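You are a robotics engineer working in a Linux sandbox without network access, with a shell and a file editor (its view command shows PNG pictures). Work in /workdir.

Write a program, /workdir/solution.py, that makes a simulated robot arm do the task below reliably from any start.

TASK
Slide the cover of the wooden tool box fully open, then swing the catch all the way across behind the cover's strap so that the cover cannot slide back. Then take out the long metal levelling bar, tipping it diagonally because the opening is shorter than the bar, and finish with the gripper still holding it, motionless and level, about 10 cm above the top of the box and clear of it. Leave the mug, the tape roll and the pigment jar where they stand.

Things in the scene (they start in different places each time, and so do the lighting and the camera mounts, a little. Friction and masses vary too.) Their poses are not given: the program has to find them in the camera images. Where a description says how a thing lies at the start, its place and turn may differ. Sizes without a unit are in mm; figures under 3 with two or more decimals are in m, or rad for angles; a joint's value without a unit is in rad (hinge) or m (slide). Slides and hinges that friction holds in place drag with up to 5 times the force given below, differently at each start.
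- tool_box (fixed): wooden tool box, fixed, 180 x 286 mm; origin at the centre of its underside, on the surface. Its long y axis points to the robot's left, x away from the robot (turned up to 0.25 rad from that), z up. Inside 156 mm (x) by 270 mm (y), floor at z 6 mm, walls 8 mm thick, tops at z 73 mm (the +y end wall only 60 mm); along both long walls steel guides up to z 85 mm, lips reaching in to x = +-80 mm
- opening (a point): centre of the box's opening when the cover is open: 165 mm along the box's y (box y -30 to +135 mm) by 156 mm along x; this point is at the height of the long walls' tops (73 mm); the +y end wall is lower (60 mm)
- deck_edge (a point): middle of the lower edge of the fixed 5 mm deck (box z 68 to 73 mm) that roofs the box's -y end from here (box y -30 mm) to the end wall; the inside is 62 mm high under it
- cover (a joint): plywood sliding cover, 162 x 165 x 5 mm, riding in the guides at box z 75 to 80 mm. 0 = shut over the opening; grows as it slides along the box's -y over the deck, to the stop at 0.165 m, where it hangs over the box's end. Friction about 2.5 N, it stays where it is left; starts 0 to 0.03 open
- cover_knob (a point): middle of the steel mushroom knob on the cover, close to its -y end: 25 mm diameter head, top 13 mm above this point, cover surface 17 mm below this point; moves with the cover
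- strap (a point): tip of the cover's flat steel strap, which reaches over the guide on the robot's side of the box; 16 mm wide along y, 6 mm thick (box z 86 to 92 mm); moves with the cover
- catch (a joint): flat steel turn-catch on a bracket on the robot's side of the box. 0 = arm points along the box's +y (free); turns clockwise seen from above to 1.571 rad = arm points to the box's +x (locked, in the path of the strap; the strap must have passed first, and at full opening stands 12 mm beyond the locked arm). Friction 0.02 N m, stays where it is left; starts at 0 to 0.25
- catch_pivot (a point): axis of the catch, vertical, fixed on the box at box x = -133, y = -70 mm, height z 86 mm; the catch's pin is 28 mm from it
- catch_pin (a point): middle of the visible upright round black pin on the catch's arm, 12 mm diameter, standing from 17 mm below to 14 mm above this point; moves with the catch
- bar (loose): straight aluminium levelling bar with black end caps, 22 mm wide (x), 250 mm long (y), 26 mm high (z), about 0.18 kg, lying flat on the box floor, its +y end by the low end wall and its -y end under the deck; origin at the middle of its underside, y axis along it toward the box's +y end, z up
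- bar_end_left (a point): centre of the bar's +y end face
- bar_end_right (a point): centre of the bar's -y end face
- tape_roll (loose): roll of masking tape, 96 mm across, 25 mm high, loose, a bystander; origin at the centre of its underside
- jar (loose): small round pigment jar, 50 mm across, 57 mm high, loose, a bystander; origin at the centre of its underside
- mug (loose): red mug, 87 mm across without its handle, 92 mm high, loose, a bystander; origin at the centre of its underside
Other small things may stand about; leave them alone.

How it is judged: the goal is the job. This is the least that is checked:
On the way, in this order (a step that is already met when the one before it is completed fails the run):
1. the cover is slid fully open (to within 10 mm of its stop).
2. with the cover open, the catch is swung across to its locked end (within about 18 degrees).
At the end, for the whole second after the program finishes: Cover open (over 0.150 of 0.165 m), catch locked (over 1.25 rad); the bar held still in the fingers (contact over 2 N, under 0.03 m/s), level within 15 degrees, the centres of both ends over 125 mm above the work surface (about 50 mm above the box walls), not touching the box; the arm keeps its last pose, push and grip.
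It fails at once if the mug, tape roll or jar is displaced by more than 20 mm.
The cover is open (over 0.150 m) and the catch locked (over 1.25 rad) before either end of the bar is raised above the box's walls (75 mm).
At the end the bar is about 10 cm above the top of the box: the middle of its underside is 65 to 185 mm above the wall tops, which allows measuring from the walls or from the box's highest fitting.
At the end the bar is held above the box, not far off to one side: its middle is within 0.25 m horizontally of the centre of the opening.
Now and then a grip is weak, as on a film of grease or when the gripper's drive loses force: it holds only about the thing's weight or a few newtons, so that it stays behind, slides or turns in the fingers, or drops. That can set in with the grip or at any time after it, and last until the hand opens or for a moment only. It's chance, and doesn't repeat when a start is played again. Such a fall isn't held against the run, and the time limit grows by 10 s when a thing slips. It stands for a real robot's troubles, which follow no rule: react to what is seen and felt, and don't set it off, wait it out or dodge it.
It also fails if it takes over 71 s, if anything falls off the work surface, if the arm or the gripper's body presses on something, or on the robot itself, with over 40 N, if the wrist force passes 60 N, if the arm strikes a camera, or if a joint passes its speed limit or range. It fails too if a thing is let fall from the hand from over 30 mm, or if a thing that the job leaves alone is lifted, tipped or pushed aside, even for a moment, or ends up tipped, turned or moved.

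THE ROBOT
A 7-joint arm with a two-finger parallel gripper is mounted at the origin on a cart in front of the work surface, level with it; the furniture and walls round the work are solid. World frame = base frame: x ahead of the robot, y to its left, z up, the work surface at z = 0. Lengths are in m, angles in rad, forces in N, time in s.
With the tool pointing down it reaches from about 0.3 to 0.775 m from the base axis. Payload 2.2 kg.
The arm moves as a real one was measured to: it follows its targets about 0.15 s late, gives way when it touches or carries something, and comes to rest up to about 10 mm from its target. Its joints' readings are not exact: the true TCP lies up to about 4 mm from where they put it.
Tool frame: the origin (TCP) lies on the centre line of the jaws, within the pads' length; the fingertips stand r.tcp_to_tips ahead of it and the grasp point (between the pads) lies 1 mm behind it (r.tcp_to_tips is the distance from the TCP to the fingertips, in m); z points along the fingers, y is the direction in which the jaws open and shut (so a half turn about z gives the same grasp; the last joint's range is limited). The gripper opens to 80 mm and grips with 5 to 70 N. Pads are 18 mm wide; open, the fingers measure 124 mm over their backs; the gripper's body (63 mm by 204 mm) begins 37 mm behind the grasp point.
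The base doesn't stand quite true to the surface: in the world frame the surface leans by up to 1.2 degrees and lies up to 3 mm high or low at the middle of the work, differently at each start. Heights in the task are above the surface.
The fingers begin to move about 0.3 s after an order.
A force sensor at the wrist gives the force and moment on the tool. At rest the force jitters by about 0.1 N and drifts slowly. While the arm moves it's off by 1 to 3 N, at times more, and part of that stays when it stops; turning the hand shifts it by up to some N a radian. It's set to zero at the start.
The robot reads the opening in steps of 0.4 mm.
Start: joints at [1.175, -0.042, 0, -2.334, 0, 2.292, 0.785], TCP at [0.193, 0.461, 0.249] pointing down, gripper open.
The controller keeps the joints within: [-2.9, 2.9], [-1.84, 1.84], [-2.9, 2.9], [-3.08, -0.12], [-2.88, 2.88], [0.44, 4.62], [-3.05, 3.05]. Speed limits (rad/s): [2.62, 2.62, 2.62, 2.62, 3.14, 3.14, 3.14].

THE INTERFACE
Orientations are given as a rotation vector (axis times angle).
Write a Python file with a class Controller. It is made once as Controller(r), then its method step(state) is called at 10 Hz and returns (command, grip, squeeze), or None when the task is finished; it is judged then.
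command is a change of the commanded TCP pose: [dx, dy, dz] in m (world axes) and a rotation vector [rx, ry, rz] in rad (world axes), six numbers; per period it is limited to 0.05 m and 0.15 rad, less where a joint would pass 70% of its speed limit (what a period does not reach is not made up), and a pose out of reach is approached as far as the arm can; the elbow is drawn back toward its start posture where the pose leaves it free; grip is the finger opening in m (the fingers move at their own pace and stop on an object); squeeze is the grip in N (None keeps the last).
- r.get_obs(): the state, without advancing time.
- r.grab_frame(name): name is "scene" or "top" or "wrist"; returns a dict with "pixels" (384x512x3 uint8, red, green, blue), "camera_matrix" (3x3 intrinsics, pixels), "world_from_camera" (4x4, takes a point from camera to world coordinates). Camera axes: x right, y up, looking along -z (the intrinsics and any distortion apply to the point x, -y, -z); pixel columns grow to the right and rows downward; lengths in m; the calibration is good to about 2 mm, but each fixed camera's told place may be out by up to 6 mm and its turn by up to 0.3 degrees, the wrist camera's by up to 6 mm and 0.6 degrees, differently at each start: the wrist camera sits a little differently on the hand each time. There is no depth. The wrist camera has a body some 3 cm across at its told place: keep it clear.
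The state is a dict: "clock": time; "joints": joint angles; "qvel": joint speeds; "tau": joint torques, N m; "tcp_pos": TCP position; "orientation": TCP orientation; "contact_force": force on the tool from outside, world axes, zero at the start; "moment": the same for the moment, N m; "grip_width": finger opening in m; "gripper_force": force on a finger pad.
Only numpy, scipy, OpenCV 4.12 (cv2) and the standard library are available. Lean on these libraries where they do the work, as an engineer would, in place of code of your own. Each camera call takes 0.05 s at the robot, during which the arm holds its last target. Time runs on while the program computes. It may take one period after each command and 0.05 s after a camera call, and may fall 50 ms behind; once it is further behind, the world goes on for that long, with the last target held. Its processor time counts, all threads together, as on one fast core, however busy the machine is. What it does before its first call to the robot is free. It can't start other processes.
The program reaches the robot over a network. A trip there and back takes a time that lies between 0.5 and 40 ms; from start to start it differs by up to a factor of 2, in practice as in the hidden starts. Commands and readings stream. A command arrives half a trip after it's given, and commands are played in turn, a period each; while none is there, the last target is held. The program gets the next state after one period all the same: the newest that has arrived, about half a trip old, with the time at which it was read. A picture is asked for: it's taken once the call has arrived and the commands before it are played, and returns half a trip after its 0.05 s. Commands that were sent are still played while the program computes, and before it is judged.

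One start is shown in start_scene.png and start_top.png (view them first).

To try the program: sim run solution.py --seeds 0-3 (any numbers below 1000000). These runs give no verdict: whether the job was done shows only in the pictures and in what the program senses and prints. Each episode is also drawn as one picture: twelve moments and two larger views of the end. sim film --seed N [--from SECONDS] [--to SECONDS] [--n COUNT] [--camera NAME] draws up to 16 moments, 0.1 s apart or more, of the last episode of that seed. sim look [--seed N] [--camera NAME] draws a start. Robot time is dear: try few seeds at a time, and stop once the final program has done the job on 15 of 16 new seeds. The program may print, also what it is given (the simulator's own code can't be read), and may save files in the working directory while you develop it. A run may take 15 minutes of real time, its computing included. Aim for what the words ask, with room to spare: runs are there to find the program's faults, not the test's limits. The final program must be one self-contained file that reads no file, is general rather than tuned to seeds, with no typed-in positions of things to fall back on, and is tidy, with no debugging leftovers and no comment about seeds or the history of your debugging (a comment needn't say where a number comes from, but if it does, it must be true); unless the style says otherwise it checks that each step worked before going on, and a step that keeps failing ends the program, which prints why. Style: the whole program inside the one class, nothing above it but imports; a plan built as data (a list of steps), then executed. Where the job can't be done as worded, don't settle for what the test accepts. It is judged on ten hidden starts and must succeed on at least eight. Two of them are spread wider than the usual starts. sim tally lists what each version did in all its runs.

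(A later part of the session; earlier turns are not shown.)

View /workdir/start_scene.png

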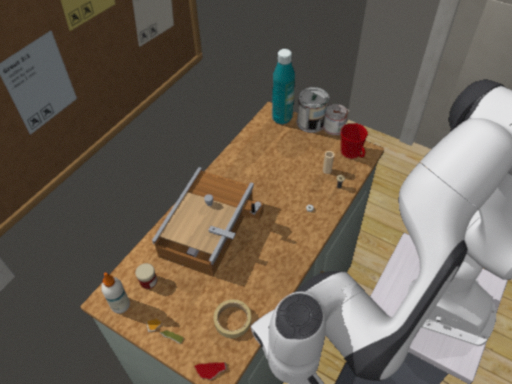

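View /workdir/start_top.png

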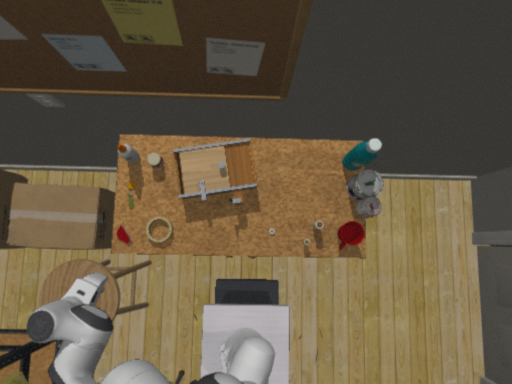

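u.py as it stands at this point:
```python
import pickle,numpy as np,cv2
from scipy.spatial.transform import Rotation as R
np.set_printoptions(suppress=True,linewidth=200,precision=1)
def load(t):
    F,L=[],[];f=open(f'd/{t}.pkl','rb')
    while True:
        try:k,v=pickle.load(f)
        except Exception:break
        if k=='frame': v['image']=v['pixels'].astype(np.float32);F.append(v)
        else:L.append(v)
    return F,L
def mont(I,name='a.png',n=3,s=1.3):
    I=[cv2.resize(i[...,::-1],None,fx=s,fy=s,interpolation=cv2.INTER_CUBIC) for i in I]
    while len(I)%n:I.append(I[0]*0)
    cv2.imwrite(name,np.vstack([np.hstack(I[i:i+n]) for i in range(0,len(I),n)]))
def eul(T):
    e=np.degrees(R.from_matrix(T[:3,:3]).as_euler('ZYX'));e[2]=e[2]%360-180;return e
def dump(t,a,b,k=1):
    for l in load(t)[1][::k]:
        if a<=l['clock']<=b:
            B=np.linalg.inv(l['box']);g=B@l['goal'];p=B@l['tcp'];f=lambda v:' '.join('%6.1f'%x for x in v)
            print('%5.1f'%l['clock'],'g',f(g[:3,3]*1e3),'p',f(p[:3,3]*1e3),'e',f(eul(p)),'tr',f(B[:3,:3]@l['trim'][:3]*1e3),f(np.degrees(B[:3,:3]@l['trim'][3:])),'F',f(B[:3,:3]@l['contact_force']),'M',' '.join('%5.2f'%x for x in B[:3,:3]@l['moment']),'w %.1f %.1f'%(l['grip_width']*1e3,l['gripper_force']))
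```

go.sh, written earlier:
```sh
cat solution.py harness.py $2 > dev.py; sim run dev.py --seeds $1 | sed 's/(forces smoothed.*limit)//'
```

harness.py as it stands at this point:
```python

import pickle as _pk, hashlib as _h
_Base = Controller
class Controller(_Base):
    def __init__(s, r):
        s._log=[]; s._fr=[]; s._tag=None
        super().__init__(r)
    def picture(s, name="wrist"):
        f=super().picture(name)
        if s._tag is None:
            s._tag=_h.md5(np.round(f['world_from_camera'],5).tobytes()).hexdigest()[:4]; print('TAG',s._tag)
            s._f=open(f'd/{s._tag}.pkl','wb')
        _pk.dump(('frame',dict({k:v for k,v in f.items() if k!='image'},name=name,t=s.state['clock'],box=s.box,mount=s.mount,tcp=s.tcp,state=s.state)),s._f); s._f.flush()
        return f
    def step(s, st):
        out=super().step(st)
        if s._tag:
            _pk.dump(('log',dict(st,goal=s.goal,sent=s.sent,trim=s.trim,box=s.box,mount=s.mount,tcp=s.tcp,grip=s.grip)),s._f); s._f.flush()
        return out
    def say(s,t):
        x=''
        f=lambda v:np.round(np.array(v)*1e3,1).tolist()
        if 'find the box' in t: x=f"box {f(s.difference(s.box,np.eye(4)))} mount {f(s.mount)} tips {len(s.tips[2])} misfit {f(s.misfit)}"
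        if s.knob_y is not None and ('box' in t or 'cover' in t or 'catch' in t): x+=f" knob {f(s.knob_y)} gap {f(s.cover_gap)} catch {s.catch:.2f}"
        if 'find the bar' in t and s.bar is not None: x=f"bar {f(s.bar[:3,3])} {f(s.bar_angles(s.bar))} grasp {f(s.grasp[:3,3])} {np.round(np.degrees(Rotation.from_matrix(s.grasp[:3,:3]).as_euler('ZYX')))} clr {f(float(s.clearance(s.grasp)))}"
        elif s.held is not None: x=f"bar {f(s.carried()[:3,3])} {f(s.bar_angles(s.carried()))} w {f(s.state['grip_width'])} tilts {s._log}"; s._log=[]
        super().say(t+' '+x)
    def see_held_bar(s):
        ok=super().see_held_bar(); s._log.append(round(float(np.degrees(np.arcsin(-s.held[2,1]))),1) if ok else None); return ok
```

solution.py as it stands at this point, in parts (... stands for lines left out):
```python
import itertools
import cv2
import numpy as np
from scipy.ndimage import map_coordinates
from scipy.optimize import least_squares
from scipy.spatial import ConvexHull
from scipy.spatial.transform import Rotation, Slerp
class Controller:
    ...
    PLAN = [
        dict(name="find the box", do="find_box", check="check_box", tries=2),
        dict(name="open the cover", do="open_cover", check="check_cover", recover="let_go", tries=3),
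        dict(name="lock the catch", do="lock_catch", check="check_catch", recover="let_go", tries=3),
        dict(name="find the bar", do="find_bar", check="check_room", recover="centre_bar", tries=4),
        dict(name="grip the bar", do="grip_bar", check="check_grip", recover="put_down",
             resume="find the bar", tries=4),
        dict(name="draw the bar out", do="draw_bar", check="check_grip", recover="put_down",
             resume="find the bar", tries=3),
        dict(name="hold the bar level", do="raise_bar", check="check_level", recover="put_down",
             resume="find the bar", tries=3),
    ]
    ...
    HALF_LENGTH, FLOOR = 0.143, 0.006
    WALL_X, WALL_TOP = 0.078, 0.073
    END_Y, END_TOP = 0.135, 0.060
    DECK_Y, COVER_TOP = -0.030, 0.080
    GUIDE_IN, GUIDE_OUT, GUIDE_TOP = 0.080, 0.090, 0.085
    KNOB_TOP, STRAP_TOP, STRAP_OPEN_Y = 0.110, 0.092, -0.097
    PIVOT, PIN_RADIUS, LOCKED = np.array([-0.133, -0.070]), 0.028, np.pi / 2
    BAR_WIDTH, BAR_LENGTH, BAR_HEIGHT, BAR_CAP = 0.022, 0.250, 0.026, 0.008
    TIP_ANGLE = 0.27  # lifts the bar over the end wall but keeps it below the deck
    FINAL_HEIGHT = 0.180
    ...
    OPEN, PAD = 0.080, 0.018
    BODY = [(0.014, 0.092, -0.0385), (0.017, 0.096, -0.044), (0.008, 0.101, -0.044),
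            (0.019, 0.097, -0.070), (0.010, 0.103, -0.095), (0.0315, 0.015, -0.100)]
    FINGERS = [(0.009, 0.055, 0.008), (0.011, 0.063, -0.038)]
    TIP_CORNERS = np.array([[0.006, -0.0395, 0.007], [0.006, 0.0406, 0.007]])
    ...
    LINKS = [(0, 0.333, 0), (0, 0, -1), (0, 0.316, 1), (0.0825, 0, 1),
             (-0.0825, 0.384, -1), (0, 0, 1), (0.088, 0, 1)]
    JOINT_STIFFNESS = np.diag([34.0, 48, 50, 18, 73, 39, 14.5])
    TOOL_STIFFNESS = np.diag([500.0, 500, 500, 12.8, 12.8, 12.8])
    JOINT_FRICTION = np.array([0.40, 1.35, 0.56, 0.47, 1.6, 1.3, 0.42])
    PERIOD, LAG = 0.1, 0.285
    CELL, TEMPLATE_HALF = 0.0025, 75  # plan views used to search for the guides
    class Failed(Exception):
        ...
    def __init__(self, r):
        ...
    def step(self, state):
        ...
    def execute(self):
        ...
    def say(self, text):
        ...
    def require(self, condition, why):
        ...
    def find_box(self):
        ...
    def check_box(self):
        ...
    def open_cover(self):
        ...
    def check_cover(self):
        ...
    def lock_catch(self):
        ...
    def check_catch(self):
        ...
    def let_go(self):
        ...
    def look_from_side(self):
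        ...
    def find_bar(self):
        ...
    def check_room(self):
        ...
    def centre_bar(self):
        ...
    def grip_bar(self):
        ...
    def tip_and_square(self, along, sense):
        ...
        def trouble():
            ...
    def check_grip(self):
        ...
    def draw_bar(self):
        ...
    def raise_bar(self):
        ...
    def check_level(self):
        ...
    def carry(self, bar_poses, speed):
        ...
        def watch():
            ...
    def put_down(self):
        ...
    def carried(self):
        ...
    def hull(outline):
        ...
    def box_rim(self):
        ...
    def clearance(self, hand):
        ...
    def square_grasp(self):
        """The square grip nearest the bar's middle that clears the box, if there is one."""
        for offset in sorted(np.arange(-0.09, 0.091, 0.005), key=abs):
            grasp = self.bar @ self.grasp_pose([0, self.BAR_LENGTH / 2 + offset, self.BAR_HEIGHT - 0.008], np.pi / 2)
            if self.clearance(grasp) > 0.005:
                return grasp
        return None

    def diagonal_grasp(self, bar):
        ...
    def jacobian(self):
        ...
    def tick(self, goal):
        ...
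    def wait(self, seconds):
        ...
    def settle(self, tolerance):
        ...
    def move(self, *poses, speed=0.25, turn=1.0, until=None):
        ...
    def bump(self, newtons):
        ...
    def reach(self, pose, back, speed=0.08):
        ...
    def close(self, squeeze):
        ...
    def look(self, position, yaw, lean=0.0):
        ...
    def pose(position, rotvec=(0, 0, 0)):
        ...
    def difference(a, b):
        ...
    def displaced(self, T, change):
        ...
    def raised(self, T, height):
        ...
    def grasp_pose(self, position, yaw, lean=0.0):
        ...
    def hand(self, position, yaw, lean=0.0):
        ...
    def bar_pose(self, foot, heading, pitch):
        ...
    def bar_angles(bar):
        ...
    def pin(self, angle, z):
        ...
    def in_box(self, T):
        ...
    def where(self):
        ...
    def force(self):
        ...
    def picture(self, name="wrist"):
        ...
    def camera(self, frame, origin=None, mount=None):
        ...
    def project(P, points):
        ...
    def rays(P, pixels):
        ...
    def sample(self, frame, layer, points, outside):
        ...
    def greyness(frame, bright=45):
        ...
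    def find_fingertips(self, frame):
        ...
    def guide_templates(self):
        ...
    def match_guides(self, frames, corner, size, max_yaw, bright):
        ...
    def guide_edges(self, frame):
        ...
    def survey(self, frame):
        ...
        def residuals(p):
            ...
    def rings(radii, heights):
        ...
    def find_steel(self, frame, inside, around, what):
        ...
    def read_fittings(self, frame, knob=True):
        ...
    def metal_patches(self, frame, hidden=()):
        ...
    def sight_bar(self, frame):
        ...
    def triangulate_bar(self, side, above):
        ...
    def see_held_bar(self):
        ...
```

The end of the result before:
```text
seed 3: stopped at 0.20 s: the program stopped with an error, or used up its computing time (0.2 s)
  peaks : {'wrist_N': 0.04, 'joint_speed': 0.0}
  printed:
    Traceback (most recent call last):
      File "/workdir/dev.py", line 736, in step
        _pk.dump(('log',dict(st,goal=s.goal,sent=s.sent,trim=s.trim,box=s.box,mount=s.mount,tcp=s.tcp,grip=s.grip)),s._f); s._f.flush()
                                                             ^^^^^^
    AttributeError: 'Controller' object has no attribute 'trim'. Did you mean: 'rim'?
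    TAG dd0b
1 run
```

```bash
cd /workdir; sed -i "s/trim=s.trim/trim=s.difference(s.sent,s.goal)/; s/np.round(f\['world_from_camera'\],5).tobytes()/f['pixels'].tobytes()/" harness.py; sh go.sh 3
```

```text
seed 3: ran (49.36 s)
  peaks : {'wrist_N': 44.13, 'joint_speed': 0.49}
  printed:
    TAG 9151
      5.1 s  find the box: done box [582.3, 27.4, 0.5, 12.4, -18.6, -220.8] mount [-0.3, 0.6, -2.0, 3.4, -1.6, -6.2] tips 2 misfit 0.1 knob -35.2 gap 142.5 catch 0.06
     13.7 s  open the cover: done  knob -178.0 gap -0.5 catch 0.06
     22.5 s  lock the catch: done  knob -178.0 gap 0.3 catch 1.46
     23.8 s  find the bar: done bar [-17.3, -119.0, 6.0] [-40.6, 0.0] grasp [-15.1, -64.0, 24.0] [ 88.   0. 180.] clr 5.2
     26.6 s  could not grip the bar: the hand touched something on the way in 
     30.9 s  find the bar: done bar [-17.1, -119.0, 6.0] [-38.8, 0.0] grasp [-14.9, -64.1, 24.0] [ 88.   0. 180.] clr 5.2
     33.8 s  could not grip the bar: the hand touched something on the way in 
     38.0 s  find the bar: done bar [-17.2, -119.0, 6.0] [-39.7, 0.0] grasp [-15.0, -64.0, 24.0] [ 88.   0. 180.] clr 5.2
     40.9 s  could not grip the bar: the hand touched something on the way in 
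     45.2 s  find the bar: done bar [-17.3, -119.0, 6.0] [-40.5, 0.0] grasp [-15.1, -64.0, 24.0] [ 88.   0. 180.] clr 5.2
     48.0 s  could not grip the bar: the hand touched something on the way in 
     48.0 s  giving up after 4 tries 
seed 3 drawn, picture: /workdir/pics/film_6_3.png
1 run
```

```bash
cd /workdir; python3 - <<'E'
s=open('solution.py').read()
s=s.replace("""            if self.clearance(grasp) > 0.005:
""","""            roofed = grasp[1, 3] < self.DECK_Y and grasp[2, 3] < self.COVER_TOP
            if not roofed and self.clearance(grasp) > 0.005:
""")
open('solution.py','w').write(s)
E
grep -n roofed solution.py; python3 -c "
from u import *
dump('9151',5,22,3)" | cut -c1-75,118-; sh go.sh 3
```

```text
348:            roofed = grasp[1, 3] < self.DECK_Y and grasp[2, 3] < self.COVER_TOP
349:            if not roofed and self.clearance(grasp) > 0.005:
  5.1 g  -67.8   -1.1  296.4 p  -70.8    0.5  298.5 e    0.0  -16.7   -0.3 .4 F    0.4   -0.8    0.1 M  0.01  0.43 -0.01 w 80.1 0.0
  5.4 g  -49.0  -10.5  260.3 p  -69.5   -1.9  294.2 e   -0.0  -16.2   -0.4 .4 F   -0.2   -0.1    1.4 M  0.04  0.43 -0.00 w 80.1 0.0
  5.7 g  -17.8  -26.3  200.2 p  -50.7  -14.3  255.2 e   -0.2  -11.5   -0.3 .3 F   -1.1   -0.5    1.7 M  0.02  0.33 -0.01 w 55.9 0.0
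  6.0 g   -0.0  -35.2  149.9 p  -18.3  -30.8  195.1 e   -0.3   -4.0   -0.6 .5 F   -0.4   -1.4    0.3 M  0.02  0.11 -0.01 w 46.1 0.0
  6.3 g    0.0  -35.2  136.0 p   -3.3  -37.0  140.6 e   -0.1    0.3   -0.3 .1 F   -0.6   -0.5   -2.6 M  0.00  0.00 -0.00 w 46.1 0.0
  6.6 g    0.0  -35.2  136.0 p    1.4  -34.1  137.6 e    0.0   -0.2   -0.2 .1 F    1.0    0.5    0.6 M  0.03 -0.06 -0.00 w 46.1 0.0
  6.9 g    0.0  -35.2  129.0 p   -2.0  -35.8  135.1 e   -0.1    0.2   -0.2 .2 F    0.2   -0.6   -0.3 M  0.00  0.02 -0.01 w 46.1 0.0
  7.2 g    0.0  -35.2  108.0 p   -2.2  -35.3  126.5 e   -0.0    0.2   -0.1 .2 F    0.9   -0.8   -0.0 M  0.01 -0.00 -0.01 w 46.1 0.0
  7.5 g    0.0  -35.2  101.0 p   -3.1  -35.8  104.2 e   -0.1    0.3   -0.2 .2 F    1.4   -0.7   -0.8 M  0.01 -0.00 -0.01 w 46.1 0.0
  7.8 g    0.0  -35.2  101.0 p   -0.5  -34.8  101.3 e    0.0   -0.1   -0.1 .1 F    0.6   -1.0   -0.0 M  0.02 -0.03 -0.01 w 46.1 0.0
  8.1 g    0.0  -35.2  101.0 p   -0.0  -34.9  101.6 e   -0.0   -0.1   -0.1 .2 F    0.1   -0.9   -0.1 M  0.00  0.00  0.00 w 41.2 0.0
  8.4 g    0.0  -35.2  101.0 p   -0.2  -35.1  101.4 e   -0.1   -0.1   -0.0 .2 F   -0.9   -1.1    1.9 M -0.10  0.26  0.01 w 24.6 25.0
  8.7 g    0.0  -58.2  101.0 p   -0.3  -35.4  101.3 e   -0.1   -0.0    0.0 .3 F   -0.2    2.9    2.4 M  0.69  0.06  0.03 w 24.6 25.0
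  9.0 g    0.0  -92.5  101.0 p   -0.2  -53.3  101.4 e   -0.2   -0.1    0.2 .3 F    0.4    9.5    1.6 M  1.59  0.10  0.05 w 24.6 25.0
  9.3 g    0.0 -126.9  101.0 p   -0.2  -93.3  101.5 e   -0.1   -0.0    0.1 .3 F    0.0    5.8    2.1 M  1.49 -0.01  0.03 w 24.6 25.0
  9.6 g    0.0 -161.3  101.0 p   -0.2 -123.3  101.7 e   -0.1    0.0    0.1 .3 F   -1.1    7.8    3.6 M  1.60  0.09  0.01 w 24.6 25.0
  9.9 g    0.0 -173.6  101.0 p   -0.2 -159.0  101.9 e   -0.1    0.0    0.1 .7 F    0.9    5.4    1.0 M  1.39 -0.25  0.00 w 24.6 25.0
 10.2 g    0.0 -180.1  101.0 p   -0.3 -165.8  101.9 e    0.1    0.0    0.1 .5 F    4.1    6.8   -1.6 M  1.45 -0.82 -0.08 w 24.6 25.0
 10.5 g    0.0 -187.5  101.0 p   -0.3 -174.7  102.0 e   -0.0    0.0    0.1 .5 F    3.5    6.9   -0.8 M  1.43 -0.72 -0.04 w 24.6 25.0
 10.8 g    0.0 -194.8  101.0 p   -0.2 -179.6  102.0 e    0.0   -0.0    0.1 .5 F    2.6    9.7   -0.5 M  2.02 -0.53 -0.08 w 24.6 25.0
 11.1 g   -0.1 -188.6  101.5 p   -0.2 -180.0  102.0 e    0.2   -0.0    0.2 .6 F    2.4   16.8   -0.3 M  3.44 -0.42 -0.13 w 24.6 25.0
 11.4 g   -0.2 -179.9  102.0 p   -0.2 -179.5  102.0 e    0.1   -0.0    0.2 .6 F    1.1    6.5    1.0 M  1.25 -0.18 -0.12 w 24.6 25.0
 11.7 g   -0.2 -179.9  102.0 p   -0.2 -179.2  102.0 e    0.1   -0.0    0.2 .0 F    0.4    0.9    1.6 M  0.06 -0.04 -0.09 w 24.6 25.0
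 12.0 g   -0.2 -179.9  126.1 p   -0.2 -179.2  102.3 e    0.1   -0.0    0.2 .1 F    0.3   -0.7   -1.1 M  0.00  0.01 -0.00 w 45.4 0.0
 12.3 g   -0.2 -179.9  150.1 p    1.7 -178.4  129.1 e    0.3   -0.3    0.2 .2 F    0.4   -1.1    0.5 M -0.00  0.00 -0.00 w 46.5 0.0
 12.6 g  -17.0 -163.1  171.7 p   -0.3 -177.1  153.1 e    0.2   -0.0    0.3 .3 F    0.7   -1.0    0.3 M -0.05 -0.03 -0.01 w 46.5 0.0
 12.9 g  -53.3 -126.8  218.4 p  -14.0 -156.6  171.2 e    0.3    0.3    0.3 .3 F    1.6    0.8   -1.6 M -0.05 -0.07 -0.00 w 46.5 0.0
 13.2 g  -70.0 -110.0  240.0 p  -52.2 -119.0  225.9 e    0.4    0.3    0.2 .7 F   -1.2   -1.2    0.8 M  0.06  0.04 -0.01 w 46.5 0.0
 13.5 g  -70.0 -110.0  240.0 p  -72.7 -110.5  239.4 e    0.0    0.1    0.1 .2 F   -0.5   -1.4   -0.7 M -0.05  0.03 -0.01 w 46.5 0.0
 13.9 g  -74.2 -105.3  235.7 p  -69.5 -109.7  239.4 e    0.1   -0.0    0.1 .9 F    0.3   -0.8    0.0 M  0.00 -0.04 -0.01 w 46.5 0.0
 14.2 g  -91.2  -86.5  218.6 p  -77.0 -102.5  231.4 e    3.5    0.4    0.1 .1 F   -0.2   -0.8   -1.3 M -0.02 -0.02 -0.02 w 42.0 0.0
 14.5 g -112.4  -63.0  197.1 p  -94.1  -82.5  214.2 e   15.5    0.4    0.1 .3 F    0.2    0.1   -0.1 M  0.00 -0.02 -0.02 w 34.0 0.0
 14.8 g -131.3  -42.1  175.1 p -116.4  -59.7  192.6 e   31.1    0.4    0.2 .4 F    0.3   -1.4   -0.1 M  0.01  0.01 -0.00 w 34.0 0.0
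 15.1 g -131.3  -42.1  148.0 p -134.2  -42.1  171.4 e   43.5    0.2    0.1 .7 F   -0.2    0.4    2.0 M  0.07  0.04  0.01 w 34.0 0.0
 15.4 g -131.3  -42.1  148.0 p -134.6  -41.9  144.3 e   45.2    0.4    0.4 .2 F   -0.1    0.2   -1.7 M -0.02  0.04  0.00 w 34.0 0.0
 15.7 g -131.3  -42.1  148.0 p -130.1  -40.8  146.9 e   45.2   -0.0    0.2 .2 F    0.4   -0.2   -0.0 M -0.01  0.01  0.00 w 34.0 0.0
 16.0 g -131.3  -42.1  148.0 p -131.2  -41.5  146.1 e   45.1    0.1    0.3 .2 F    0.4   -0.4   -0.1 M -0.01  0.00 -0.00 w 34.0 0.0
 16.3 g -131.3  -42.1  141.0 p -131.2  -41.2  146.3 e   45.1    0.1    0.2 .3 F    0.4   -0.3    0.2 M -0.01  0.02 -0.01 w 34.0 0.0
 16.6 g -131.3  -42.1  120.0 p -134.1  -41.9  139.3 e   45.0    0.1    0.3 .1 F   -0.6    0.2    0.2 M -0.02  0.03 -0.01 w 34.0 0.0
 16.9 g -131.3  -42.1  113.0 p -134.6  -42.2  117.2 e   45.0    0.1    0.3 .0 F   -0.4    0.4   -1.0 M -0.02  0.02 -0.01 w 34.0 0.0
 17.2 g -131.3  -42.1  113.0 p -131.1  -41.3  112.6 e   45.0   -0.1    0.2 .0 F    0.5    0.2    0.1 M -0.01 -0.02 -0.01 w 34.0 0.0
 17.5 g -131.3  -42.1  113.0 p -131.2  -41.2  112.6 e   45.0   -0.1    0.2 .0 F    0.0   -0.2   -0.2 M -0.01  0.02  0.00 w 29.1 0.0
 17.8 g -131.3  -42.1  113.0 p -131.2  -41.5  112.5 e   45.0   -0.0    0.2 .0 F    0.5   -0.8    0.0 M -0.20 -0.08 -0.00 w 11.7 6.0
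 18.1 g -123.8  -43.6  113.0 p -131.1  -41.6  112.5 e   45.0   -0.0    0.1 .0 F   -1.3    0.2   -0.1 M  0.09  0.28 -0.01 w 11.7 6.0
 18.4 g -113.9  -49.6  113.0 p -127.2  -41.6  112.7 e   45.0    0.3    0.4 .8 F   -3.9    3.4   -0.8 M  0.75  0.72 -0.06 w 11.7 6.0
 18.7 g -107.3  -59.0  113.0 p -113.8  -44.4  112.8 e   45.0   -0.2    0.0 .4 F   -1.8    7.6   -1.4 M  1.47  0.25 -0.09 w 11.7 6.0
 19.0 g -105.0  -70.3  113.0 p -105.7  -54.5  113.0 e   44.9   -0.3   -0.2 .3 F    4.3    7.0   -4.5 M  1.49 -0.84 -0.03 w 11.7 6.0
 19.3 g -105.3  -74.2  113.0 p -103.8  -68.2  112.8 e   44.9   -0.3   -0.2 .5 F    0.4    4.3    1.6 M  0.94  0.01 -0.07 w 11.7 6.0
 19.6 g -105.3  -74.2  113.0 p -103.8  -68.7  112.8 e   45.0   -0.3   -0.2 .5 F    0.3    4.0    1.3 M  0.90 -0.00 -0.08 w 11.7 6.0
 19.9 g -103.8  -68.8  112.8 p -103.8  -68.8  112.8 e   45.0   -0.3   -0.2 .6 F   -0.1    4.4    1.5 M  0.98  0.03 -0.08 w 11.7 6.0
 20.2 g -103.8  -68.8  112.8 p -103.8  -68.7  112.8 e   45.0   -0.3   -0.2 .0 F    0.6    2.2    1.4 M  0.45 -0.07 -0.07 w 11.7 6.0
 20.5 g -103.8  -68.8  124.0 p -103.9  -68.6  112.7 e   45.0   -0.3   -0.2 .1 F    0.0   -0.4   -0.2 M -0.03  0.03 -0.01 w 25.7 0.0
 20.8 g -103.8  -68.8  146.3 p -102.9  -68.2  123.1 e   45.0   -0.4   -0.2 .1 F    0.6   -0.7   -1.0 M -0.02  0.03 -0.00 w 33.6 0.0
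 21.1 g -102.6  -60.3  163.7 p -103.0  -67.6  149.1 e   45.1   -0.5   -0.2 .3 F   -0.2   -0.1    0.8 M -0.01  0.04 -0.00 w 33.6 0.0
 21.4 g  -97.9  -26.4  218.6 p -100.4  -56.3  165.5 e   49.5   -0.4   -0.2 .3 F   -1.4    0.4    0.7 M -0.07  0.05 -0.02 w 38.6 0.0
 21.7 g  -92.4   13.1  282.6 p  -93.3  -18.1  227.0 e   64.5   -0.6   -0.4 .0 F    0.6    1.0    2.5 M -0.02  0.03  0.01 w 67.7 0.0
 22.0 g  -90.0   30.0  310.0 p  -93.6   15.8  290.5 e   81.6   -0.5   -0.6 .5 F   -0.1    1.3   -0.8 M -0.01  0.06  0.01 w 80.1 0.0
seed 3: ran (49.0 s)
  peaks : {'wrist_N': 16.82, 'joint_speed': 0.49}
  printed:
    TAG 9151
      5.1 s  find the box: done box [582.3, 27.4, 0.5, 12.4, -18.6, -220.8] mount [-0.3, 0.6, -2.0, 3.4, -1.6, -6.2] tips 2 misfit 0.1 knob -35.2 gap 142.5 catch 0.06
     13.7 s  open the cover: done  knob -178.0 gap -0.5 catch 0.06
     22.5 s  lock the catch: done  knob -178.0 gap 0.3 catch 1.46
     23.8 s  find the bar: done bar [-17.3, -119.0, 6.0] [-40.6, 0.0] grasp [-9.8, 65.9, 28.0] [  34.    8. -180.] clr 4.0
     31.9 s  grip the bar: done bar [-69.8, -111.0, 5.6] [-312.9, 273.2] w 22.7 tilts [0.4]
     32.9 s  could not draw the bar out: the bar has turned in the fingers bar [-2.5, 132.4, -86.2] [3057.1, 1378.3] w 22.7 tilts [2.0, 84.2]
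     39.1 s  find the bar: done bar [-63.1, -41.1, 9.1] [-505.5, 245.2] grasp [-6.5, 61.2, 56.9] [ 61. -14. 180.] clr 5.8
     43.1 s  grip the bar: done bar [-63.4, -41.6, 9.4] [-500.6, 248.6] w 22.3 tilts [84.2, 0.3]
     45.8 s  draw the bar out: done bar [-0.0, 1.8, 109.7] [5.2, 266.8] w 22.3 tilts [-0.1, -0.1, -0.5, -0.4, -0.7, -0.6]
     47.6 s  hold the bar level: done bar [-1.1, -72.9, 175.2] [0.5, 17.7] w 22.3 tilts [-0.2, 0.4, 0.6, 0.8]
seed 3 drawn, picture: /workdir/pics/film_7_3.png
1 run
```

```bash
cd /workdir; python3 -c "
from u import *
F,L=load('9151');F=[f for f in F if f['t']>22];print([round(f['t'],1) for f in F]);mont([f['pixels'] for f in F[:9]+F[-8::3]],n=4,s=.95)
dump('9151',25.3,33.5,2)" | cut -c1-75,118-
```

View /workdir/a.png

View /workdir/pics/film_7_3.png

```text
[22.5, 23.8, 31.9, 32.4, 32.9, 33.2, 37.8, 39.1, 43.1, 43.6, 44.1, 44.5, 45
 25.3 g   -4.6   69.4   72.6 p   -5.2   72.9   94.8 e   35.6    7.7    0.9 .5 F    0.8    0.7    1.1 M  0.20 -0.15 -0.03 w 80.1 0.0
 25.5 g   -4.6   69.4   72.6 p   -7.3   68.5   71.9 e   33.2    8.3    0.3 .7 F    0.8   -0.6   -1.4 M  0.13 -0.20 -0.01 w 80.1 0.0
 25.7 g   -4.7   69.3   71.3 p   -3.9   70.0   73.0 e   33.2    8.0    0.0 .7 F    0.0   -0.1    0.1 M  0.13 -0.21 -0.00 w 80.1 0.0
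 25.9 g   -5.5   68.8   65.1 p   -4.7   70.1   72.5 e   33.4    8.1   -0.0 .4 F    0.7   -0.5    0.0 M  0.13 -0.18  0.00 w 80.1 0.0
 26.1 g   -6.3   68.2   57.7 p   -8.0   68.7   66.3 e   33.4    8.3    0.1 .4 F    0.2    0.8    0.2 M  0.11 -0.15 -0.01 w 80.1 0.0
 26.3 g   -7.2   67.6   50.3 p   -7.9   67.9   59.4 e   33.3    8.1    0.2 .6 F    1.1   -0.6   -0.3 M  0.10 -0.17 -0.00 w 80.1 0.0
 26.5 g   -8.1   67.0   42.9 p   -9.0   68.2   52.4 e   33.5    8.1    0.2 .4 F   -0.2   -0.4   -0.0 M  0.12 -0.16 -0.00 w 80.1 0.0
 26.7 g   -8.9   66.5   35.4 p  -10.0   67.4   44.5 e   33.6    8.2    0.1 .2 F    0.1   -0.7    0.1 M  0.12 -0.17 -0.00 w 80.1 0.0
 26.9 g   -9.7   66.0   29.2 p  -10.6   66.1   37.1 e   33.5    8.1    0.2 .3 F    0.5   -0.1   -0.7 M  0.10 -0.17 -0.00 w 80.1 0.0
 27.1 g   -9.8   65.9   28.0 p  -11.7   66.0   30.4 e   33.7    8.1    0.2 .0 F   -0.2   -0.6   -0.3 M  0.11 -0.17 -0.01 w 80.1 0.0
 27.3 g   -9.8   65.9   28.0 p  -12.3   65.9   28.0 e   34.0    8.2    0.1 .4 F    0.1   -0.3   -0.6 M  0.12 -0.17  0.00 w 80.1 0.0
 27.5 g   -9.8   65.9   28.0 p  -11.0   66.0   28.7 e   33.8    8.1    0.1 .2 F    0.1   -0.5   -0.5 M  0.10 -0.16 -0.00 w 80.1 0.0
 27.7 g   -9.8   65.9   28.0 p  -11.1   66.0   28.6 e   33.7    8.1    0.2 .1 F    0.3   -0.6   -0.0 M  0.10 -0.17  0.00 w 75.2 0.0
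 27.9 g   -9.8   65.9   28.0 p  -11.1   66.1   28.6 e   33.9    8.1    0.0 .3 F    0.4   -0.6   -0.5 M  0.09 -0.14  0.02 w 55.9 0.2
 28.1 g   -9.8   65.9   28.0 p  -10.9   65.8   28.6 e   33.9    8.1   -0.0 .4 F    2.9   -0.1   -2.0 M  0.24 -0.75  0.43 w 39.7 19.1
 28.3 g   -9.9   65.5   29.5 p  -10.5   65.5   28.8 e   33.9    8.1    0.1 .0 F    2.5   -0.5   -1.3 M  0.14 -0.70  0.41 w 39.7 19.0
 28.5 g  -10.6   63.6   37.0 p   -9.9   65.6   28.7 e   33.9    7.8    0.2 .0 F    2.0   -0.4   -1.2 M  0.04 -0.59  0.37 w 39.7 18.3
 28.7 g  -11.5   61.3   45.9 p   -6.8   63.5   30.5 e   34.0    6.4    0.8 .0 F    2.7    0.3   -1.3 M  0.17 -0.63  0.32 w 38.6 18.4
 28.9 g  -12.3   59.0   54.9 p   -7.0   61.3   39.7 e   34.4    4.5    2.3 .0 F    2.0   -0.2   -2.1 M  0.13 -0.69  0.37 w 38.2 19.3
 29.1 g  -13.1   56.7   63.8 p   -8.6   59.5   50.8 e   34.7    2.1    4.2 .1 F    3.2    0.1   -1.8 M  0.11 -0.82  0.41 w 38.2 20.6
 29.3 g  -14.0   54.4   72.8 p   -9.5   56.9   58.8 e   34.9   -0.2    5.9 .2 F    3.8   -0.5   -0.3 M  0.02 -0.85  0.40 w 38.2 20.9
 29.5 g  -14.4   53.3   77.3 p  -10.2   55.0   67.2 e   34.9   -2.4    7.6 .2 F    2.4   -0.1   -1.4 M -0.10 -0.83  0.38 w 38.2 21.1
 29.7 g  -14.4   53.3   77.3 p  -11.3   52.9   75.4 e   35.0   -4.1    8.9 .8 F    3.5    0.6   -1.2 M -0.13 -0.89  0.37 w 38.2 21.6
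 29.9 g  -14.4   53.3   77.3 p  -13.7   53.0   76.0 e   36.7   -4.8    8.7 .6 F    3.2   -0.4   -1.0 M -0.28 -0.53  0.23 w 37.8 18.7
 30.1 g  -14.4   53.3   77.3 p  -15.0   53.9   74.2 e   41.1   -6.4    8.0 .0 F    2.0   -0.2   -1.4 M -0.35 -0.30  0.17 w 34.8 18.5
 30.3 g  -14.4   53.3   77.3 p  -13.9   52.9   74.6 e   46.8   -8.5    7.0 .2 F    0.8   -1.0   -1.3 M -0.29 -0.17  0.07 w 30.6 19.1
 30.5 g  -14.4   53.3   77.3 p  -14.9   53.5   74.8 e   53.1  -10.5    5.7 .1 F    0.7   -0.8   -1.3 M -0.45 -0.02  0.04 w 27.6 19.5
 30.7 g  -14.4   53.3   77.3 p  -15.9   53.9   74.7 e   59.3  -12.3    4.0 .1 F    0.9   -0.5   -0.3 M -0.44  0.08  0.01 w 25.3 21.1
 30.9 g  -14.4   53.3   77.3 p  -16.3   52.9   75.4 e   65.6  -13.8    2.2 .0 F    0.4   -0.1   -1.0 M -0.46  0.18 -0.01 w 23.8 22.2
 31.1 g  -14.4   53.3   77.3 p  -17.0   52.4   76.5 e   70.6  -14.9    0.7 .8 F    0.2   -0.2   -0.1 M -0.52  0.12  0.06 w 23.4 22.6
 31.3 g  -14.4   53.3   77.3 p  -16.7   52.6   77.4 e   71.9  -15.2    0.4 .3 F    0.3   -0.1   -0.6 M -0.54  0.19 -0.03 w 22.7 63.9
 31.5 g  -14.4   53.3   77.3 p  -16.7   52.6   77.4 e   72.1  -15.2    0.4 .1 F   -0.2    0.2   -0.3 M -0.53  0.22 -0.03 w 22.7 63.9
 31.7 g  -14.4   53.3   77.3 p  -16.7   52.7   77.4 e   72.1  -15.2    0.4 .1 F   -0.2   -0.2   -0.5 M -0.52  0.21 -0.03 w 22.7 63.9
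 31.9 g  -15.3   54.2   80.0 p  -16.7   52.7   77.4 e   72.1  -15.2    0.4 .1 F   -0.1   -0.2   -0.6 M -0.52  0.22 -0.03 w 22.7 63.9
 32.2 g  -14.7   60.4   86.9 p  -16.6   52.9   77.6 e   72.1  -15.3    0.3 .4 F   -0.4   -0.6   -0.8 M -0.63  0.19 -0.02 w 22.7 64.0
 32.4 g   -9.3   69.3   89.2 p  -15.8   58.5   81.6 e   73.3  -16.1   -0.1 .1 F   -0.7   -0.6   -1.4 M -0.54  0.24 -0.02 w 22.7 63.9
 32.7 g   -3.8   78.1   91.5 p  -11.2   65.8   88.9 e   78.3  -16.3    0.1 .2 F    1.0   -0.3   -1.1 M -0.51  0.14 -0.02 w 22.7 64.0
 32.9 g   -1.0   82.6   92.7 p   -7.9   75.0   91.0 e   83.7  -16.8    0.3 .0 F   -0.8   -0.6   -1.9 M -0.49  0.10  0.00 w 22.7 64.0
 33.1 g   -1.0   82.6   92.7 p   -1.1   83.5   91.2 e   88.4  -17.3    0.1 .9 F   -0.5   -0.5   -1.4 M -0.52  0.03 -0.01 w 22.7 64.0
 33.4 g   -1.0   84.3   94.2 p   -1.4   83.1   90.7 e   88.8  -17.3    0.1 .4 F    0.2   -0.1   -1.7 M -0.53  0.02 -0.01 w 22.7 64.0
```

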